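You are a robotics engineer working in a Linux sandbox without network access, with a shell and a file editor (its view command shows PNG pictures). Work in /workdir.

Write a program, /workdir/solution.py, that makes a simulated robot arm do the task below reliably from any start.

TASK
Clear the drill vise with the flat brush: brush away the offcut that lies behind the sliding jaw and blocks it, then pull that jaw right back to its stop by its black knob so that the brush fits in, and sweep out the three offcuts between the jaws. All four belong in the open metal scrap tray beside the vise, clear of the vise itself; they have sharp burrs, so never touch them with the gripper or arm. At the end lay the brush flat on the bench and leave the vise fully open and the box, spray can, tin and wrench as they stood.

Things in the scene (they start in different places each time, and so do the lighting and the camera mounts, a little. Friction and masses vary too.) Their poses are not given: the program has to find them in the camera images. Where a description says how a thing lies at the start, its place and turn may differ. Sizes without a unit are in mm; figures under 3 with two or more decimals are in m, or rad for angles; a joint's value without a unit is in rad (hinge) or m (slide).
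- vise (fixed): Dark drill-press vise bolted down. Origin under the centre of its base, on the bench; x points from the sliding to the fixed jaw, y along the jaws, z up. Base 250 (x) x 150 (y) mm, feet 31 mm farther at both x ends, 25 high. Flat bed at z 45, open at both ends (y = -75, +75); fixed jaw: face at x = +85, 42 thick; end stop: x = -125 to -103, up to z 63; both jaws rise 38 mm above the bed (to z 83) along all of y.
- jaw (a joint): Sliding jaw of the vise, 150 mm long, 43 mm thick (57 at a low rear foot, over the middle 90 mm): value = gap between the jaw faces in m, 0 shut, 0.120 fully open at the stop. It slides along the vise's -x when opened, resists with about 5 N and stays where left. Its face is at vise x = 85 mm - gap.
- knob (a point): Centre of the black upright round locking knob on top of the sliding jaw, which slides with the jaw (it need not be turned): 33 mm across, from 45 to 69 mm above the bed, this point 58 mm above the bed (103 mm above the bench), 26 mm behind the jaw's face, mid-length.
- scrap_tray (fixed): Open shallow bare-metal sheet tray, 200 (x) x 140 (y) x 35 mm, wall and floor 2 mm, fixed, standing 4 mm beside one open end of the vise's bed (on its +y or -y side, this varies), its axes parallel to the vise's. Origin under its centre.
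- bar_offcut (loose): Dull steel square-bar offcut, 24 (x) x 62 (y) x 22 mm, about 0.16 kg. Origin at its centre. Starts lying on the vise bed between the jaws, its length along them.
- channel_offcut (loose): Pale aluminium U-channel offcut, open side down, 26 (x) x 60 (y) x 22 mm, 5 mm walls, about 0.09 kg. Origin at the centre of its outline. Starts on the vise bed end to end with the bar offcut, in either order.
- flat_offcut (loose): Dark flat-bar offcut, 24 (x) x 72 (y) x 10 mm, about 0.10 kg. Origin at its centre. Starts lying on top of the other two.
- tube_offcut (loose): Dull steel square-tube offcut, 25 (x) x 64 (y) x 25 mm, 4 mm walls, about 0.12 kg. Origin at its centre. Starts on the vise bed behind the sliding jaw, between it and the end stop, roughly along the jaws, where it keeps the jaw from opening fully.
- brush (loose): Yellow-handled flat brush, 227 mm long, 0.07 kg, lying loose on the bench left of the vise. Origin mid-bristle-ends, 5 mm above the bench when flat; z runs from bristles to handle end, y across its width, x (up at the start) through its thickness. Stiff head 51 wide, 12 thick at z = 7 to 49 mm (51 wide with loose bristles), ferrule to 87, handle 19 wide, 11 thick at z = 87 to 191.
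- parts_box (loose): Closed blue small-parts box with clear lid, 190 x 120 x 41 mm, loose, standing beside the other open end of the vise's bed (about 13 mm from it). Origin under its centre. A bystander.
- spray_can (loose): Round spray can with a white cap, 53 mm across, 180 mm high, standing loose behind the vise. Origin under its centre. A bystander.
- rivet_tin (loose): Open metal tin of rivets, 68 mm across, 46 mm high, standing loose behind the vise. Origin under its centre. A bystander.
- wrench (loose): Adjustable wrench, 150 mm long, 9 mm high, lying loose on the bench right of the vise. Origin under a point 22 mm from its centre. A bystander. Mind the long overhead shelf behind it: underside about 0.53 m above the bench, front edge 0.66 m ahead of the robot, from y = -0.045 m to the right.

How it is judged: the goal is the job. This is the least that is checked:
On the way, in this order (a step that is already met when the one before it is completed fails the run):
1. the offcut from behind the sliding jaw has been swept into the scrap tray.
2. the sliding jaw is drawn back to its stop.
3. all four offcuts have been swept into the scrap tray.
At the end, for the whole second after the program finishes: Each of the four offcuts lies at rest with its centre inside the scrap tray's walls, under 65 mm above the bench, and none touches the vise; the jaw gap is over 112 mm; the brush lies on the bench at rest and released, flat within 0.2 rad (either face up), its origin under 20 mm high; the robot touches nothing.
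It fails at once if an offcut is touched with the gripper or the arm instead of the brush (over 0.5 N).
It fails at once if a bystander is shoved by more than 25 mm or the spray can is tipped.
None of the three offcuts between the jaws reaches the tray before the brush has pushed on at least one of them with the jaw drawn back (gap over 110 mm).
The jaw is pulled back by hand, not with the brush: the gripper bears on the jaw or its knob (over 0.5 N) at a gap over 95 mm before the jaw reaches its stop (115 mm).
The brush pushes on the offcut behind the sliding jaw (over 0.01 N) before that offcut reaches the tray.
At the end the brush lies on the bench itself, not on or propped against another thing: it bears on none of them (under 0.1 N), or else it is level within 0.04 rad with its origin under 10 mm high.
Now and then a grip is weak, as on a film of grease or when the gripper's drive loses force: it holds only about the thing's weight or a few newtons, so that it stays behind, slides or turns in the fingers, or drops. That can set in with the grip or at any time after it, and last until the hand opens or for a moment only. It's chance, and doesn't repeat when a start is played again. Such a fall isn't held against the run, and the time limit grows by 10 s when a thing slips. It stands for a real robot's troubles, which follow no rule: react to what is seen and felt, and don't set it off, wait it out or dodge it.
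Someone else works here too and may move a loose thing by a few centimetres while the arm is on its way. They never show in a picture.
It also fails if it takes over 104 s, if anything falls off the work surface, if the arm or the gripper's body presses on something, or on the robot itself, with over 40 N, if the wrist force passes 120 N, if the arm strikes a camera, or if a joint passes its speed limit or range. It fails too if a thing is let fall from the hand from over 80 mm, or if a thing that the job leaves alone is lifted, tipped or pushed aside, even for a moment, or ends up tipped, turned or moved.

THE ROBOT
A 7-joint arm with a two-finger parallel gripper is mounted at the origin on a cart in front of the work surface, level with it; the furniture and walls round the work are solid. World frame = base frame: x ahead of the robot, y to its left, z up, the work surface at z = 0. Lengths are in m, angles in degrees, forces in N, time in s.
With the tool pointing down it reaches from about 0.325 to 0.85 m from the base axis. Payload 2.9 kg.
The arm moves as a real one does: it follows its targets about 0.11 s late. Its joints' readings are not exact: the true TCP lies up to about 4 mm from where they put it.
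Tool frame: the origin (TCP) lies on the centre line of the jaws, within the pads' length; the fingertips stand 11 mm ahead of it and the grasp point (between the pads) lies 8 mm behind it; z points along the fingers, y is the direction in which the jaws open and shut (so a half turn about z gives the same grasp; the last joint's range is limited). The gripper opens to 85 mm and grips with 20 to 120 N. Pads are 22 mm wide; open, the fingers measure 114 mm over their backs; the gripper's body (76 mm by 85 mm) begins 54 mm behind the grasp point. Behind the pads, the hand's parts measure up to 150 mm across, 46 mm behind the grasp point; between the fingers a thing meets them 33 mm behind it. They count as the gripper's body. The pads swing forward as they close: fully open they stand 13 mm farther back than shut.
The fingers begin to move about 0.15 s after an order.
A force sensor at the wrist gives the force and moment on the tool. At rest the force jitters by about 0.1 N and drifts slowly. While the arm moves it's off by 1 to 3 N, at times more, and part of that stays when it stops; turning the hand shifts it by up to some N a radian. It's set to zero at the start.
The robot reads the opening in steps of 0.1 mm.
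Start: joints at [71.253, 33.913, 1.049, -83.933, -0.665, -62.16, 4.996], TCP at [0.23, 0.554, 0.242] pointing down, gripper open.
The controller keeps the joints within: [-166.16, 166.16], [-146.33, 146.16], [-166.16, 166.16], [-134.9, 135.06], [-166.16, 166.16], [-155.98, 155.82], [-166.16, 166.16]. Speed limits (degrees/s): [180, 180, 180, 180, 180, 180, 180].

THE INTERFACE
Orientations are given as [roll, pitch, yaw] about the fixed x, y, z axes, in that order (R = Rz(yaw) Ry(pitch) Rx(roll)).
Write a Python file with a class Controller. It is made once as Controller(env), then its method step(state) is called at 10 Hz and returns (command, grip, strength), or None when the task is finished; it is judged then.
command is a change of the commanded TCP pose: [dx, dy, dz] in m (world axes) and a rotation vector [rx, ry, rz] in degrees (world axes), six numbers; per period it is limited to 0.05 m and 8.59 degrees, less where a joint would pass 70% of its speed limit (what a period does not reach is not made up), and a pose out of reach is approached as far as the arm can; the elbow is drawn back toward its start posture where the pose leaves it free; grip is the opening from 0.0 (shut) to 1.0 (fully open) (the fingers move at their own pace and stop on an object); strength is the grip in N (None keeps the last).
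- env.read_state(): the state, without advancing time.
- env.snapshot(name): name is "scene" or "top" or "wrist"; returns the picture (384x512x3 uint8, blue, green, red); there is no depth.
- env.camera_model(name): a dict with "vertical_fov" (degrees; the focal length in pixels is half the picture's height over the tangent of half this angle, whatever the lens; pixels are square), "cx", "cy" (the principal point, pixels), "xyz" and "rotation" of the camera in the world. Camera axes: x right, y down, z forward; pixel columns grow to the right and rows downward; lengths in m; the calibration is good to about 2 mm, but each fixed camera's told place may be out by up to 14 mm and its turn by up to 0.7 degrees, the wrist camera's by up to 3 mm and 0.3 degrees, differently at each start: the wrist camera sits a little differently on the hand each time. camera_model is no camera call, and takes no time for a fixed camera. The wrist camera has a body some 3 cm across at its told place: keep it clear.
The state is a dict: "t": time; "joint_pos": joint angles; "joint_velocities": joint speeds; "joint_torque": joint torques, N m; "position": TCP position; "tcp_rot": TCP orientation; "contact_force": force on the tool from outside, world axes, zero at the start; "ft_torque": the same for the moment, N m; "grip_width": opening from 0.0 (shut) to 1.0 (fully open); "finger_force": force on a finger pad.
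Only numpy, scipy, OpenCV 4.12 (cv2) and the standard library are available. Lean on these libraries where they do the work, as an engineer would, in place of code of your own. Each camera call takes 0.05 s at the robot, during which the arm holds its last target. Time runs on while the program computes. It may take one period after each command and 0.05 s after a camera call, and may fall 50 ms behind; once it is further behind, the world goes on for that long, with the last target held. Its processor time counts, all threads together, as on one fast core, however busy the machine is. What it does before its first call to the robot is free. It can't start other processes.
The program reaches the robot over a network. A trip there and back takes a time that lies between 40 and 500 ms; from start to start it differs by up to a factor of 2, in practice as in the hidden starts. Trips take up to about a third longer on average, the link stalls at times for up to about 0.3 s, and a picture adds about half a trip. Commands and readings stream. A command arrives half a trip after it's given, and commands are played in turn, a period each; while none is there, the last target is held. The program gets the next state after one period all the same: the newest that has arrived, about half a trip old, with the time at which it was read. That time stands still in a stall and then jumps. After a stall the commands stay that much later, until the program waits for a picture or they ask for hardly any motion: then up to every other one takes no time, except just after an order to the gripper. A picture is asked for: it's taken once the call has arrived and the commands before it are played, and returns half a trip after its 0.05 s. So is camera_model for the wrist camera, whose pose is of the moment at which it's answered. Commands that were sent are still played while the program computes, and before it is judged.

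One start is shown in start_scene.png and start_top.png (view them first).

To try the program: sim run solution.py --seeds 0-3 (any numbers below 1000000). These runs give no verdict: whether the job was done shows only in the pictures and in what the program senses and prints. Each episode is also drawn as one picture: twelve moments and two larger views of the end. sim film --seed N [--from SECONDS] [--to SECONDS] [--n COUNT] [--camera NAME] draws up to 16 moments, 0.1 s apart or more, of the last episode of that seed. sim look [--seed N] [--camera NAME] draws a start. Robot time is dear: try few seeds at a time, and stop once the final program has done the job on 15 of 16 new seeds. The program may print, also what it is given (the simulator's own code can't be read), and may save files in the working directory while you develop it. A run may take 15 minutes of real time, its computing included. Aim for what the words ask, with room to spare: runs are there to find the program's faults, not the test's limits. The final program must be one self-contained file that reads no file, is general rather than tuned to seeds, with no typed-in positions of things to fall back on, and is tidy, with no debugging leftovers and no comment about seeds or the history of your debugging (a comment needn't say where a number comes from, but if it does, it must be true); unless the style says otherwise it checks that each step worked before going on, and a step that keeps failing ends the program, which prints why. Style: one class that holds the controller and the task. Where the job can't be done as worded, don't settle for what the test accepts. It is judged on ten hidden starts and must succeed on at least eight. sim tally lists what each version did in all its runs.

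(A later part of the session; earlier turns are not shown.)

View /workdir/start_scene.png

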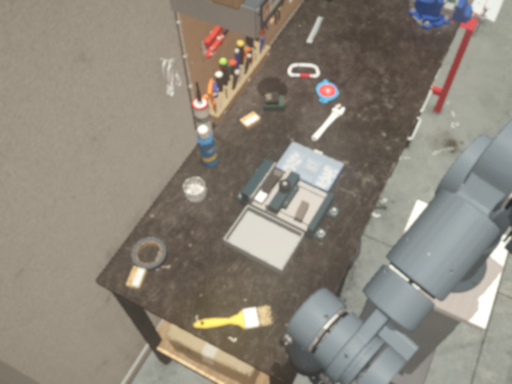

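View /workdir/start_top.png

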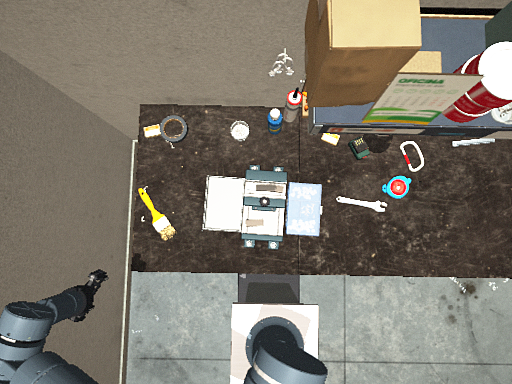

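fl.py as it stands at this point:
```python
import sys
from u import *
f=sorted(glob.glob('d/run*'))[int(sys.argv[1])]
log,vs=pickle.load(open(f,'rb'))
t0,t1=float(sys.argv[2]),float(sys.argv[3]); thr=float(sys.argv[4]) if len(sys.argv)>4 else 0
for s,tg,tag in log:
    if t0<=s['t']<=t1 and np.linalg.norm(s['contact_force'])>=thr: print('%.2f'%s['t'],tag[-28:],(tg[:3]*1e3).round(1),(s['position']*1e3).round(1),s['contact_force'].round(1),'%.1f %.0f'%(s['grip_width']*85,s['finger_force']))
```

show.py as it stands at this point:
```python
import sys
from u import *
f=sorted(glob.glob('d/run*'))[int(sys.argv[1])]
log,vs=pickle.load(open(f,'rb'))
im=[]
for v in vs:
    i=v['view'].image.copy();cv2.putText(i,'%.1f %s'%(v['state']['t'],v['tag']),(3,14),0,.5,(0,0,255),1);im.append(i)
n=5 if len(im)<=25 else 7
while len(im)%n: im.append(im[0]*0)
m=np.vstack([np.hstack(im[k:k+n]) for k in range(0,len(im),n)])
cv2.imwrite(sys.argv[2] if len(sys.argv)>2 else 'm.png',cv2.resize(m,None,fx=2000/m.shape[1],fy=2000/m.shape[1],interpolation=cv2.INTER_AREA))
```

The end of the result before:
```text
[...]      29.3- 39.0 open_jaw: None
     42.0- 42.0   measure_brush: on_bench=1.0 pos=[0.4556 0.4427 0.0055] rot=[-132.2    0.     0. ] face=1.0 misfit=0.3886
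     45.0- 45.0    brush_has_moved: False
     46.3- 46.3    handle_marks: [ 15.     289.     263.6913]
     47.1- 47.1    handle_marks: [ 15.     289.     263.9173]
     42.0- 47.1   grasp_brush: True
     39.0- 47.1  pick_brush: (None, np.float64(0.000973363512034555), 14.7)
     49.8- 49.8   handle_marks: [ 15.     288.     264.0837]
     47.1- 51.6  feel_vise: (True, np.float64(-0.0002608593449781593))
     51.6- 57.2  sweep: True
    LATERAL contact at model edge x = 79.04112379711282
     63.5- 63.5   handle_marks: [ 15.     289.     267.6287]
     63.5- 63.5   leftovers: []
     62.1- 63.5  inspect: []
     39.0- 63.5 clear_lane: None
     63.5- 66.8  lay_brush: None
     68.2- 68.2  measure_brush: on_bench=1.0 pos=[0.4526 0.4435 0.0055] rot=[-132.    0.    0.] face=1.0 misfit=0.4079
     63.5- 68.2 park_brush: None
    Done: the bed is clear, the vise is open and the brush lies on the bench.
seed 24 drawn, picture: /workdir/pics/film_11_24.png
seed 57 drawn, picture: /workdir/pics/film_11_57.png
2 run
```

```bash
cd /workdir; ls d; python3 fl.py -1 53.8 57.5 | cut -c1-130; python3 fl.py -1 0 53 9| cut -c1-130; python3 show.py -1;  sim film --seed 24 --from 54.5 --to 57.5 --n 16 --camera wrist
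```

View /workdir/m.png

```text
e1_1799218633183.pkl
e1_1799218718932.pkl
probe_1799217771200.pkl
run_1799219973_610.pkl
run_1799220074_632.pkl
53.89 clear_lane/sweep/move [693.1  -5.4 167.7] [693.5 -48.3 168.1] [ 1.3 -2.  -0.6] 14.4 113
54.00 clear_lane/sweep/move [693.1   2.6 167.7] [693.3 -40.9 169.1] [ 1.  -4.9  0.8] 14.4 112
54.10 clear_lane/sweep/move [693.1  10.6 167.7] [693.1 -33.5 169.5] [ 1.  -7.8  0.6] 14.4 112
54.19 clear_lane/sweep/move [693.1  18.6 167.7] [692.9 -26.9 169.8] [-0.6 -6.9 -0.3] 14.4 113
54.28 clear_lane/sweep/move [693.   26.6 167.7] [693.  -18.3 168.9] [ 0.6 -6.2 -0.1] 14.1 113
54.39 clear_lane/sweep/move [693.   34.6 167.7] [693.  -10.8 169. ] [ 2.8 -9.7 -2.9] 14.1 112
54.49 clear_lane/sweep/move [693.   42.6 167.7] [692.7  -3.1 169.1] [ 2.2 -6.9 -0.5] 13.7 113
54.60 clear_lane/sweep/move [693.   50.6 167.7] [692.6   6.8 168.7] [ 0.5 -7.8 -0.6] 13.4 112
54.70 clear_lane/sweep/move [692.9  58.6 167.7] [692.7  13.9 169.2] [ 0.2 -7.6 -0. ] 13.4 111
54.80 clear_lane/sweep/move [692.9  66.6 167.7] [692.8  22.  169.1] [ 0.9 -3.9  1.7] 13.2 111
54.90 clear_lane/sweep/move [692.9  74.6 167.7] [692.7  33.8 167.2] [-0.7 -0.4 -0.7] 12.5 111
54.99 clear_lane/sweep/move [692.9  82.6 167.7] [692.8  41.  167.5] [-0.3 -1.3  0. ] 12.4 111
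55.10 clear_lane/sweep/move [692.8  90.6 167.7] [692.9  49.3 167.8] [-0.7 -1.6 -1. ] 12.4 111
55.19 clear_lane/sweep/move [692.8  98.6 167.7] [693.   56.6 167.8] [-1.1 -0.3 -0.9] 12.4 111
55.28 clear_lane/sweep/move [692.8 106.6 167.7] [693.   64.  167.8] [-1.4 -0.3 -1.9] 12.4 111
55.40 clear_lane/sweep/move [692.8 114.6 167.7] [693.   73.3 167.8] [-1.9 -0.7  0. ] 12.4 111
55.50 clear_lane/sweep/move [692.7 122.6 167.7] [692.9  81.4 167.7] [-1.3 -0.9 -0.6] 12.4 111
55.59 clear_lane/sweep/move [692.7 130.6 167.7] [692.9  88.8 167.7] [-1.5 -0.8  0.1] 12.4 111
55.68 clear_lane/sweep/move [692.7 138.6 167.7] [692.7  96.4 167.4] [-1.7  0.1 -0.3] 12.4 114
55.79 clear_lane/sweep/move [692.7 142.6 167.7] [693.  105.7 167.2] [ 1.4 -0.  -1.1] 10.5 113
55.90 clear_lane/sweep [692.7 142.6 167.7] [692.4 114.3 167. ] [0.2 0.5 0.6] 3.1 0
55.98 clear_lane/move [692.6 141.3 168.6] [692.2 121.1 166.9] [0.9 0.5 0.1] 0.0 0
56.10 clear_lane/move [692.3 137.7 171.3] [692.6 129.8 167.4] [0.9 0.4 0.1] 0.0 0
56.20 clear_lane/move [691.8 130.3 176.8] [692.7 137.5 167.5] [ 0.4  0.5 -0.3] 0.0 0
56.29 clear_lane/move [691.  120.6 184.1] [692.6 142.6 166.9] [ 0.2  1.6 -0.2] 0.0 0
56.40 clear_lane/move [690.2 109.6 192.3] [692.7 142.6 167.3] [ 0.8  0.3 -0.1] 0.0 0
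56.49 clear_lane/move [689.4  98.6 200.5] [692.7 142.3 167.3] [1.9 0.8 0.1] 0.0 0
56.60 clear_lane/move [688.6  87.5 208.7] [687.5 138.9 168.4] [-0.3  1.3 -1.5] 0.0 0
56.68 clear_lane/move [687.8  76.5 216.9] [688.3 129.7 176.5] [ 0.4  0.9 -1.1] 0.0 0
56.80 clear_lane/move [687.   65.5 225.1] [690.9 112.5 192.3] [ 0.7  0.8 -0.3] 0.0 0
56.89 clear_lane/move [686.1  54.5 233.3] [691.  101.3 201.9] [ 1.1  0.8 -0.2] 0.0 0
57.00 clear_lane/move [685.4  44.8 239. ] [689.4  89.5 209.5] [ 1.1  1.  -0.8] 0.0 0
57.10 clear_lane/move [684.9  37.4 239.8] [688.3  78.3 216.6] [ 0.7  0.5 -0.9] 0.0 0
57.19 clear_lane/move [684.6  33.8 233.2] [687.5  68.2 223.6] [0.3 0.3 0.8] 0.0 0
57.30 clear_lane/move [684.5  32.5 221.7] [686.6  56.3 232.5] [ 0.3 -0.4 -0.6] 0.0 0
57.39 clear_lane/move [684.5  32.5 207.7] [686.2  47.  238.9] [1.  0.1 0.2] 0.0 0
57.50 clear_lane/move [684.5  32.5 195.2] [685.8  38.4 241.6] [ 0.6 -0.1  0.9] 0.0 0
10.43 /pick_brush/grasp_brush/feel [456.7 295.6  20.5] [457.  296.4  11.9] [-2.6 -2.8 17.6] 38.1 9
10.53 /pick_brush/grasp_brush/feel [456.7 295.6  20.5] [457.1 296.2  11.8] [-3.2  5.2 20.6] 38.1 10
11.53 /pick_brush/grasp_brush/grip [456.7 295.6  15.5] [458.8 296.   17.9] [ 0.8 -4.4 19.6] 13.5 113
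11.61 /pick_brush/grasp_brush/move [456.7 295.6  18.3] [458.8 296.   17.9] [ 0.3 -4.1 17.2] 13.5 113
11.93 /pick_brush/grasp_brush/move [456.7 295.6  26.6] [458.8 296.   17.9] [ 0.7 -2.7 14.4] 13.5 113
12.03 /pick_brush/grasp_brush/move [456.7 295.6  40.5] [458.8 296.   17.9] [ 2.7 -1.5 12.8] 13.5 112
12.13 /pick_brush/grasp_brush/move [456.7 295.6  54.4] [457.5 296.3  18. ] [ 3.5 -0.2 10.3] 13.5 112
25.88 park_brush/lay_brush/grip [456.7 295.6  16. ] [456.6 296.1  17.9] [ -0.8 -11.1  42. ] 13.2 120
25.98 park_brush/lay_brush/grip [456.7 295.6  16. ] [456.6 296.6  17.8] [ 0.4 -9.3 39.1] 13.2 120
26.08 park_brush/lay_brush/grip [456.7 295.6  16. ] [456.6 297.1  17.5] [ 2.9 -0.2 17.7] 18.0 12
35.07 open_jaw/pull_knob/move [641.8  53.7 103. ] [645.7  51.2 102.7] [ 5.  -6.4 -5.2] 31.8 34
35.16 open_jaw/pull_knob/move [633.9  53.7 103. ] [645.2  51.2 102.8] [ 5.6 -7.  -9.3] 31.8 33
35.27 open_jaw/pull_knob/move [626.   53.7 103. ] [644.7  51.2 102.8] [ 5.5 -6.8 -9.9] 31.8 33
35.37 open_jaw/pull_knob/move [618.1  53.7 103. ] [643.7  51.2 102.7] [ 6.7 -6.7 -1.8] 31.8 34
35.47 open_jaw/pull_knob/move [610.2  53.6 103. ] [640.4  51.1 102.6] [ 7.4 -5.4 21.2] 32.0 36
35.57 open_jaw/pull_knob/move [602.2  53.6 103. ] [632.8  51.  102.7] [ 7.3 -6.4 20.2] 32.0 36
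35.66 open_jaw/pull_knob/move [594.3  53.6 103. ] [624.9  50.9 102.7] [ 6.8 -6.8 17.3] 31.8 36
35.77 open_jaw/pull_knob/move [586.4  53.6 103. ] [616.2  50.8 102.7] [ 6.6 -7.1 17.2] 31.8 36
35.87 open_jaw/pull_knob/move [578.5  53.6 103. ] [608.2  50.8 102.7] [ 6.4 -7.3 17.6] 31.8 36
35.96 open_jaw/pull_knob/move [574.5  53.6 103. ] [601.   50.7 102.7] [ 6.5 -7.8 16.7] 31.8 36
36.05 open_jaw/pull_knob/move [573.8  53.6 103. ] [593.6  50.6 102.7] [ 6.7 -7.8 16.1] 31.8 36
36.17 open_jaw/pull_knob/move [572.4  53.6 103. ] [584.4  50.5 102.7] [ 6.1 -8.3 15.3] 31.8 36
36.27 open_jaw/pull_knob/move [571.   53.6 103. ] [579.2  50.5 102.7] [ 5.2 -8.5 14.4] 31.8 36
36.37 open_jaw/pull_knob/move [569.5  53.6 103. ] [577.8  50.4 102.7] [ 5.7 -8.7 14.7] 31.8 36
36.47 open_jaw/pull_knob/move [568.1  53.6 103. ] [577.1  50.4 102.7] [ 5.5 -8.5 17.4] 32.0 36
36.57 open_jaw/pull_knob/move [566.7  53.6 103. ] [576.2  50.4 102.7] [ 6.2 -8.2 19. ] 32.0 36
36.65 open_jaw/pull_knob/move [565.3  53.6 103. ] [574.6  50.4 102.7] [ 5.8 -8.9 16.3] 32.0 36
36.77 open_jaw/pull_knob/move [564.5  53.6 103. ] [572.8  50.4 102.7] [ 5.8 -8.8 15.6] 32.0 36
36.86 open_jaw/pull_knob [564.5  53.6 103. ] [571.5  50.4 102.7] [ 5.7 -8.9 16. ] 32.0 36
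36.97 open_jaw/pull_knob [564.5  53.6 103. ] [571.3  50.4 102.8] [ 15.  -11.6   3.3] 31.8 34
37.07 open_jaw/pull_knob/grip [564.5  53.6 103. ] [571.3  50.4 102.8] [ 18.2 -12.   -0. ] 31.8 34
37.17 open_jaw/pull_knob/grip [564.5  53.6 103. ] [571.3  50.4 102.8] [ 20.7 -12.5  -4.2] 31.8 34
37.27 open_jaw/pull_knob/grip [564.5  53.6 103. ] [571.3  50.4 102.9] [ 23.4 -12.6  -8.5] 31.8 33
37.36 open_jaw/pull_knob/grip [564.5  53.6 103. ] [571.3  50.4 102.9] [ 26.4 -13.4 -12.4] 31.8 33
46.15 /pick_brush/grasp_brush/move [460.9 297.8  40.5] [463.4 296.6  15.6] [-0.   2.6 10.8] 14.4 114
46.23 /pick_brush/grasp_brush/move [460.9 297.8  54.4] [463.1 295.9  15.6] [ 2.9  1.6 10.6] 14.4 114
50.70 clear_lane/feel_vise/feel [583.6 -22.8 210.7] [584.1 -24.5 201.9] [ 0.3 -1.5 10.7] 14.4 113
50.78 clear_lane/feel_vise/feel [583.6 -22.8 210.7] [584.1 -24.9 201.7] [ 0.1 -1.6 12.8] 14.4 114
50.90 clear_lane/feel_vise/feel [583.6 -22.8 210.7] [584.1 -25.3 201.5] [ 0.  -1.8 14.7] 14.4 114
51.00 clear_lane/feel_vise/feel [583.6 -22.8 210.7] [584.2 -24.9 201.7] [ 1.  -1.6  9.2] 14.4 113
picture: /workdir/pics/part_1_24.png
```

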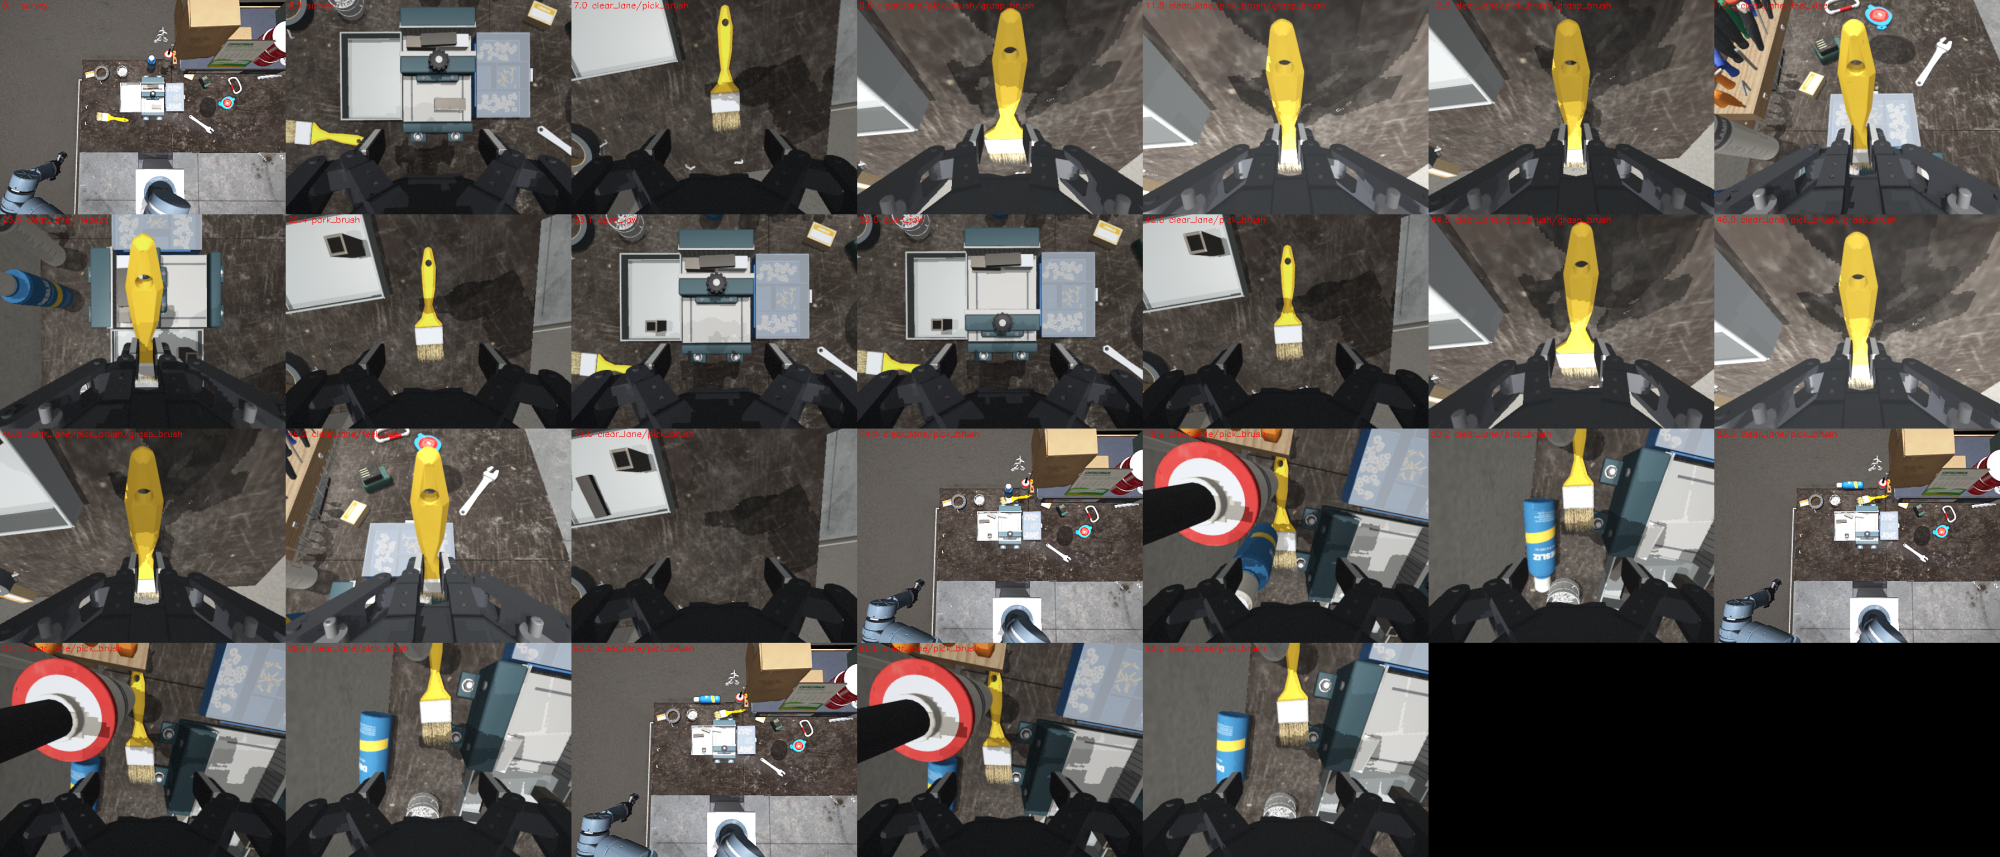

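View /workdir/pics/part_1_24.png

```bash
cd /workdir; python3 fl.py -1 52.5 54 | cut -c1-130; python3 fl.py -1 9 12 | cut -c1-130; python3 fl.py -2 53 57 | cut -c1-130
```

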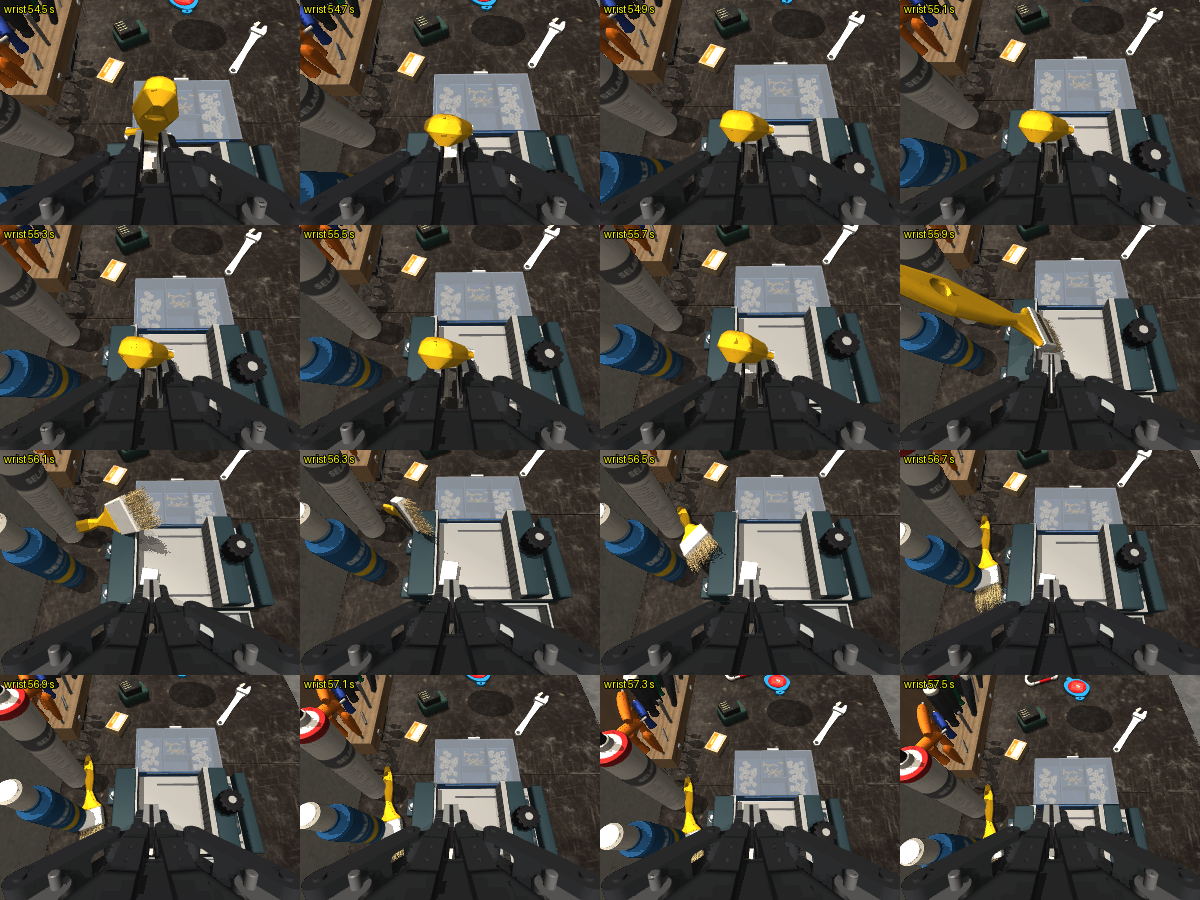

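```text
52.60 clear_lane/sweep/move [ 693.4 -102.4  179.7] [674.9 -88.9 223.4] [1.  0.1 0.6] 14.4 113
52.69 clear_lane/sweep/move [693.4 -98.7 178.7] [685.4 -97.  218.9] [ 1.7 -0.1  0.1] 14.4 113
52.77 clear_lane/sweep/move [693.4 -91.2 176.7] [ 689.4 -102.2  210.8] [ 1.8  0.1 -0.4] 14.4 113
52.88 clear_lane/sweep/move [693.4 -83.7 174.7] [ 689.2 -104.3  196.3] [-0.  -0.6 -0.8] 14.4 113
52.88 clear_lane/sweep/move [693.3 -76.2 172.7] [ 689.2 -104.3  196.3] [-0.  -0.6 -0.8] 14.4 113
52.88 clear_lane/sweep/move [693.3 -68.7 170.7] [ 689.2 -104.3  196.3] [-0.  -0.6 -0.8] 14.4 113
53.20 clear_lane/sweep/move [693.3 -61.2 168.7] [ 694.5 -102.   181.3] [ 0.8  0.4 -0.9] 14.4 113
53.30 clear_lane/sweep/move [693.3 -53.4 167.7] [694.7 -98.1 179.4] [ 1.2 -1.4  0.1] 14.4 113
53.40 clear_lane/sweep/move [693.3 -45.4 167.7] [695.1 -87.2 174.4] [ 1.3  0.9 -1.7] 14.4 113
53.50 clear_lane/sweep/move [693.2 -37.4 167.7] [694.4 -78.7 172.6] [-0.2  1.1 -1.1] 14.4 113
53.59 clear_lane/sweep/move [693.2 -29.4 167.7] [695.  -71.6 171.8] [ 0.6 -0.1 -0.1] 14.4 113
53.70 clear_lane/sweep/move [693.2 -21.4 167.7] [694.3 -62.7 169.4] [ 1.2  0.3 -1. ] 14.4 113
53.79 clear_lane/sweep/move [693.2 -13.4 167.7] [693.9 -55.5 168. ] [ 1.3  0.9 -1. ] 14.4 113
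53.89 clear_lane/sweep/move [693.1  -5.4 167.7] [693.5 -48.3 168.1] [ 1.3 -2.  -0.6] 14.4 113
54.00 clear_lane/sweep/move [693.1   2.6 167.7] [693.3 -40.9 169.1] [ 1.  -4.9  0.8] 14.4 112
9.13 /pick_brush/grasp_brush/feel [456.7 295.6  23.1] [456.4 293.9  29. ] [ 0.9 -0.  -0. ] 37.9 0
9.22 /pick_brush/grasp_brush/feel [456.7 295.6  20.1] [456.2 294.2  28.6] [ 0.6 -0.4  0.3] 38.1 0
9.32 /pick_brush/grasp_brush/feel [456.7 295.6  17.1] [457.  295.3  26.8] [1.  0.1 0.1] 37.9 0
9.41 /pick_brush/grasp_brush/feel [456.7 295.6  16.3] [455.8 296.4  24.3] [0.7 0.2 0.6] 37.9 0
9.53 /pick_brush/grasp_brush/feel [456.7 295.6  15.5] [453.6 297.7  20.4] [ 0.7 -0.2  0.2] 37.9 0
9.62 /pick_brush/grasp_brush/feel [456.7 295.6  14.7] [453.2 298.   17.6] [ 0.8 -0.1 -0.2] 37.9 0
9.73 /pick_brush/grasp_brush/feel [456.7 295.6  13.9] [454.7 296.8  15.9] [ 0.7 -0.3  0.1] 37.9 0
9.83 /pick_brush/grasp_brush/feel [456.7 295.6  13.1] [455.7 296.8  15.8] [ 0.5  0.  -0.1] 37.9 0
9.93 /pick_brush/grasp_brush/feel [456.7 295.6  12.3] [456.5 296.8  15.5] [ 0.7 -0.1  0.1] 37.9 0
10.03 /pick_brush/grasp_brush/feel [456.7 295.6  11.5] [456.6 297.2  14.8] [0.8 0.2 0.1] 37.9 0
10.12 /pick_brush/grasp_brush/feel [456.7 295.6  10.7] [456.6 297.7  14.1] [ 0.8 -0.1  0.1] 37.9 0
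10.23 /pick_brush/grasp_brush/feel [456.7 295.6   9.9] [456.7 297.2  13.1] [0.2 0.  0.7] 37.9 0
10.33 /pick_brush/grasp_brush/feel [456.7 295.6  20.5] [457.  296.3  12.2] [-0.2 -0.4  5.4] 38.1 3
10.43 /pick_brush/grasp_brush/feel [456.7 295.6  20.5] [457.  296.4  11.9] [-2.6 -2.8 17.6] 38.1 9
10.53 /pick_brush/grasp_brush/feel [456.7 295.6  20.5] [457.1 296.2  11.8] [-3.2  5.2 20.6] 38.1 10
10.63 /pick_brush/grasp_brush/feel [456.7 295.6  20.5] [457.3 293.   12.8] [-0.1 -0.5 -0.3] 38.1 0
10.72 /pick_brush/grasp_brush/move [456.7 295.6  19.2] [459.3 290.2  15. ] [ 1.4 -0.2  0.2] 37.9 0
10.82 /pick_brush/grasp_brush/move [456.7 295.6  16.7] [457.3 292.6  17. ] [1.2 0.4 0. ] 37.9 0
10.93 /pick_brush/grasp_brush/move [456.7 295.6  15.5] [457.5 293.9  18.2] [1.2 0.2 0.2] 37.9 0
11.03 /pick_brush/grasp_brush/grip [456.7 295.6  15.5] [457.6 294.4  18.3] [ 0.6  0.4 -0.1] 37.9 0
11.12 /pick_brush/grasp_brush/grip [456.7 295.6  15.5] [458.5 294.4  18.6] [ 1.1 -0.6  0.3] 37.9 0
11.23 /pick_brush/grasp_brush/grip [456.7 295.6  15.5] [459.5 295.5  19.1] [0.6 0.4 0.2] 37.9 0
11.33 /pick_brush/grasp_brush/grip [456.7 295.6  15.5] [460.1 294.7  18.8] [ 0.6 -0.1  0.4] 32.1 0
11.43 /pick_brush/grasp_brush/grip [456.7 295.6  15.5] [459.2 294.7  17.5] [ 2.1 -3.2  5.5] 18.6 9
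11.53 /pick_brush/grasp_brush/grip [456.7 295.6  15.5] [458.8 296.   17.9] [ 0.8 -4.4 19.6] 13.5 113
11.61 /pick_brush/grasp_brush/move [456.7 295.6  18.3] [458.8 296.   17.9] [ 0.3 -4.1 17.2] 13.5 113
11.93 /pick_brush/grasp_brush/move [456.7 295.6  26.6] [458.8 296.   17.9] [ 0.7 -2.7 14.4] 13.5 113
53.08 clear_lane/sweep/move [674.1 178.5 160.5] [672.5 188.1 172.3] [ 0.4  0.4 -1. ] 14.7 113
53.19 clear_lane/sweep/move [673.4 171.1 158.5] [674.9 189.3 168. ] [ 1.1  0.5 -0.8] 14.7 113
53.27 clear_lane/sweep/move [672.8 163.6 156.5] [676.7 190.3 166.6] [1.  0.9 0.2] 14.7 113
53.38 clear_lane/sweep/move [672.2 156.1 154.5] [675.  185.8 159.2] [ 1.3  0.6 -1. ] 14.7 113
53.48 clear_lane/sweep/move [671.6 148.6 152.5] [672.8 174.5 153.1] [ 1.3 -0.6 -2.2] 14.7 113
53.59 clear_lane/sweep/move [670.9 140.9 151.5] [672.9 165.1 153.9] [0.5 0.1 0.4] 14.7 113
53.68 clear_lane/sweep/move [670.3 132.9 151.5] [673.3 158.9 155.1] [ 1.8  0.3 -0.2] 14.7 113
53.78 clear_lane/sweep/move [669.6 125.  151.5] [673.  152.4 154.2] [1.8 3.2 0.9] 14.7 114
53.89 clear_lane/sweep/move [669.  117.  151.5] [672.5 146.6 152.2] [2.  9.7 4.2] 14.7 114
53.99 clear_lane/sweep/move [668.3 109.  151.5] [670.5 135.6 151.6] [ 1.3 -0.1 -0.2] 14.7 113
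54.08 clear_lane/sweep/move [667.6 101.1 151.5] [670.  127.7 151.7] [ 0.1  0.9 -1. ] 14.7 113
54.17 clear_lane/sweep/move [667.   93.1 151.5] [669.5 121.2 151.8] [ 0.1  1.5 -0.6] 14.7 113
54.29 clear_lane/sweep/move [666.3  85.1 151.5] [668.8 111.9 152. ] [0.6 1.2 0.6] 14.7 113
54.39 clear_lane/sweep/move [665.7  77.1 151.5] [668.2 103.8 152. ] [ 1.3  1.6 -0.3] 14.7 113
54.49 clear_lane/sweep/move [665.   69.2 151.5] [667.5  95.8 151.9] [0.4 0.9 0.4] 14.7 113
54.59 clear_lane/sweep/move [664.3  61.2 151.5] [666.9  87.9 152. ] [ 0.4  1.5 -0.3] 14.7 113
54.69 clear_lane/sweep/move [663.7  53.2 151.5] [666.3  79.9 152. ] [ 0.9  1.5 -0. ] 14.7 113
54.77 clear_lane/sweep/move [663.   45.2 151.5] [665.8  73.9 152. ] [0.3 1.3 0.3] 14.7 113
54.88 clear_lane/sweep/move [662.4  37.3 151.5] [665.   64.5 152. ] [ 0.7  0.9 -0.9] 14.7 113
54.98 clear_lane/sweep/move [661.7  29.3 151.5] [664.   56.5 151.8] [ 0.   1.2 -0.8] 14.5 115
55.08 clear_lane/sweep/move [661.1  21.3 151.5] [663.3  48.8 151.7] [-1.2  1.4 -1. ] 14.4 117
55.19 clear_lane/sweep/move [660.4  13.4 151.5] [662.5  40.1 151.6] [-0.2  1.5 -1.2] 14.4 118
55.29 clear_lane/sweep/move [659.7   5.4 151.5] [661.9  32.2 151.6] [-1.   0.7 -0.8] 14.2 120
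55.38 clear_lane/sweep/move [659.1  -2.6 151.5] [661.2  25.  151.5] [ 0.2  1.4 -0. ] 14.2 120
55.48 clear_lane/sweep/move [658.4 -10.6 151.5] [660.6  17.9 151.5] [-0.1  1.1 -0.7] 14.2 120
55.59 clear_lane/sweep/move [657.8 -18.5 151.5] [659.7   8.7 151.3] [ 0.8  0.8 -0.3] 14.2 120
55.68 clear_lane/sweep/move [657.1 -26.5 151.5] [659.    1.5 151.2] [ 0.7  0.6 -0.4] 14.2 120
55.78 clear_lane/sweep/move [656.4 -34.5 151.5] [658.5  -6.7 151.3] [ 0.1  0.  -0.9] 14.2 120
55.88 clear_lane/sweep/move [655.8 -42.5 151.5] [657.9 -14.8 151.5] [ 0.6  0.6 -0.4] 14.2 120
55.98 clear_lane/sweep/move [655.1 -50.4 151.5] [657.5 -22.2 151.6] [ 0.3  1.  -0.4] 14.2 120
56.08 clear_lane/sweep/move [654.8 -54.4 151.5] [656.9 -30.9 151.7] [ 1.1  0.3 -0. ] 14.2 120
56.18 clear_lane/sweep [654.8 -54.4 151.5] [656.4 -39.  151.9] [ 1.1  0.3 -0.6] 14.2 120
56.27 clear_lane/sweep/move [654.8 -54.4 153.4] [655.8 -45.7 151.9] [ 1.6  0.4 -0.8] 14.2 120
56.39 clear_lane/sweep/move [654.8 -54.4 159.1] [654.9 -53.8 152.1] [ 1.1  0.3 -0.1] 14.2 120
56.48 clear_lane/sweep/move [654.8 -54.4 170.4] [654.9 -55.1 152.1] [ 1.  -0.2 -0.5] 14.2 120
56.58 clear_lane/sweep/move [654.8 -54.4 185.5] [655.  -54.4 152.2] [ 1.1  0.7 -1. ] 14.2 120
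56.69 clear_lane/sweep/move [654.8 -54.4 202.5] [655.8 -54.6 155.1] [ 1.1 -0.3 -0.8] 14.2 120
56.79 clear_lane/sweep/move [654.8 -54.4 217.6] [654.2 -54.9 163.3] [ 0.7  0.8 -1.6] 14.2 120
56.88 clear_lane/sweep/move [654.8 -54.4 229. ] [653.  -56.7 177.5] [ 0.2 -0.3 -1.3] 14.2 120
56.98 clear_lane/sweep/move [654.8 -54.4 234.6] [655.5 -55.8 195.3] [ 1.9  0.  -0.8] 14.2 120
```

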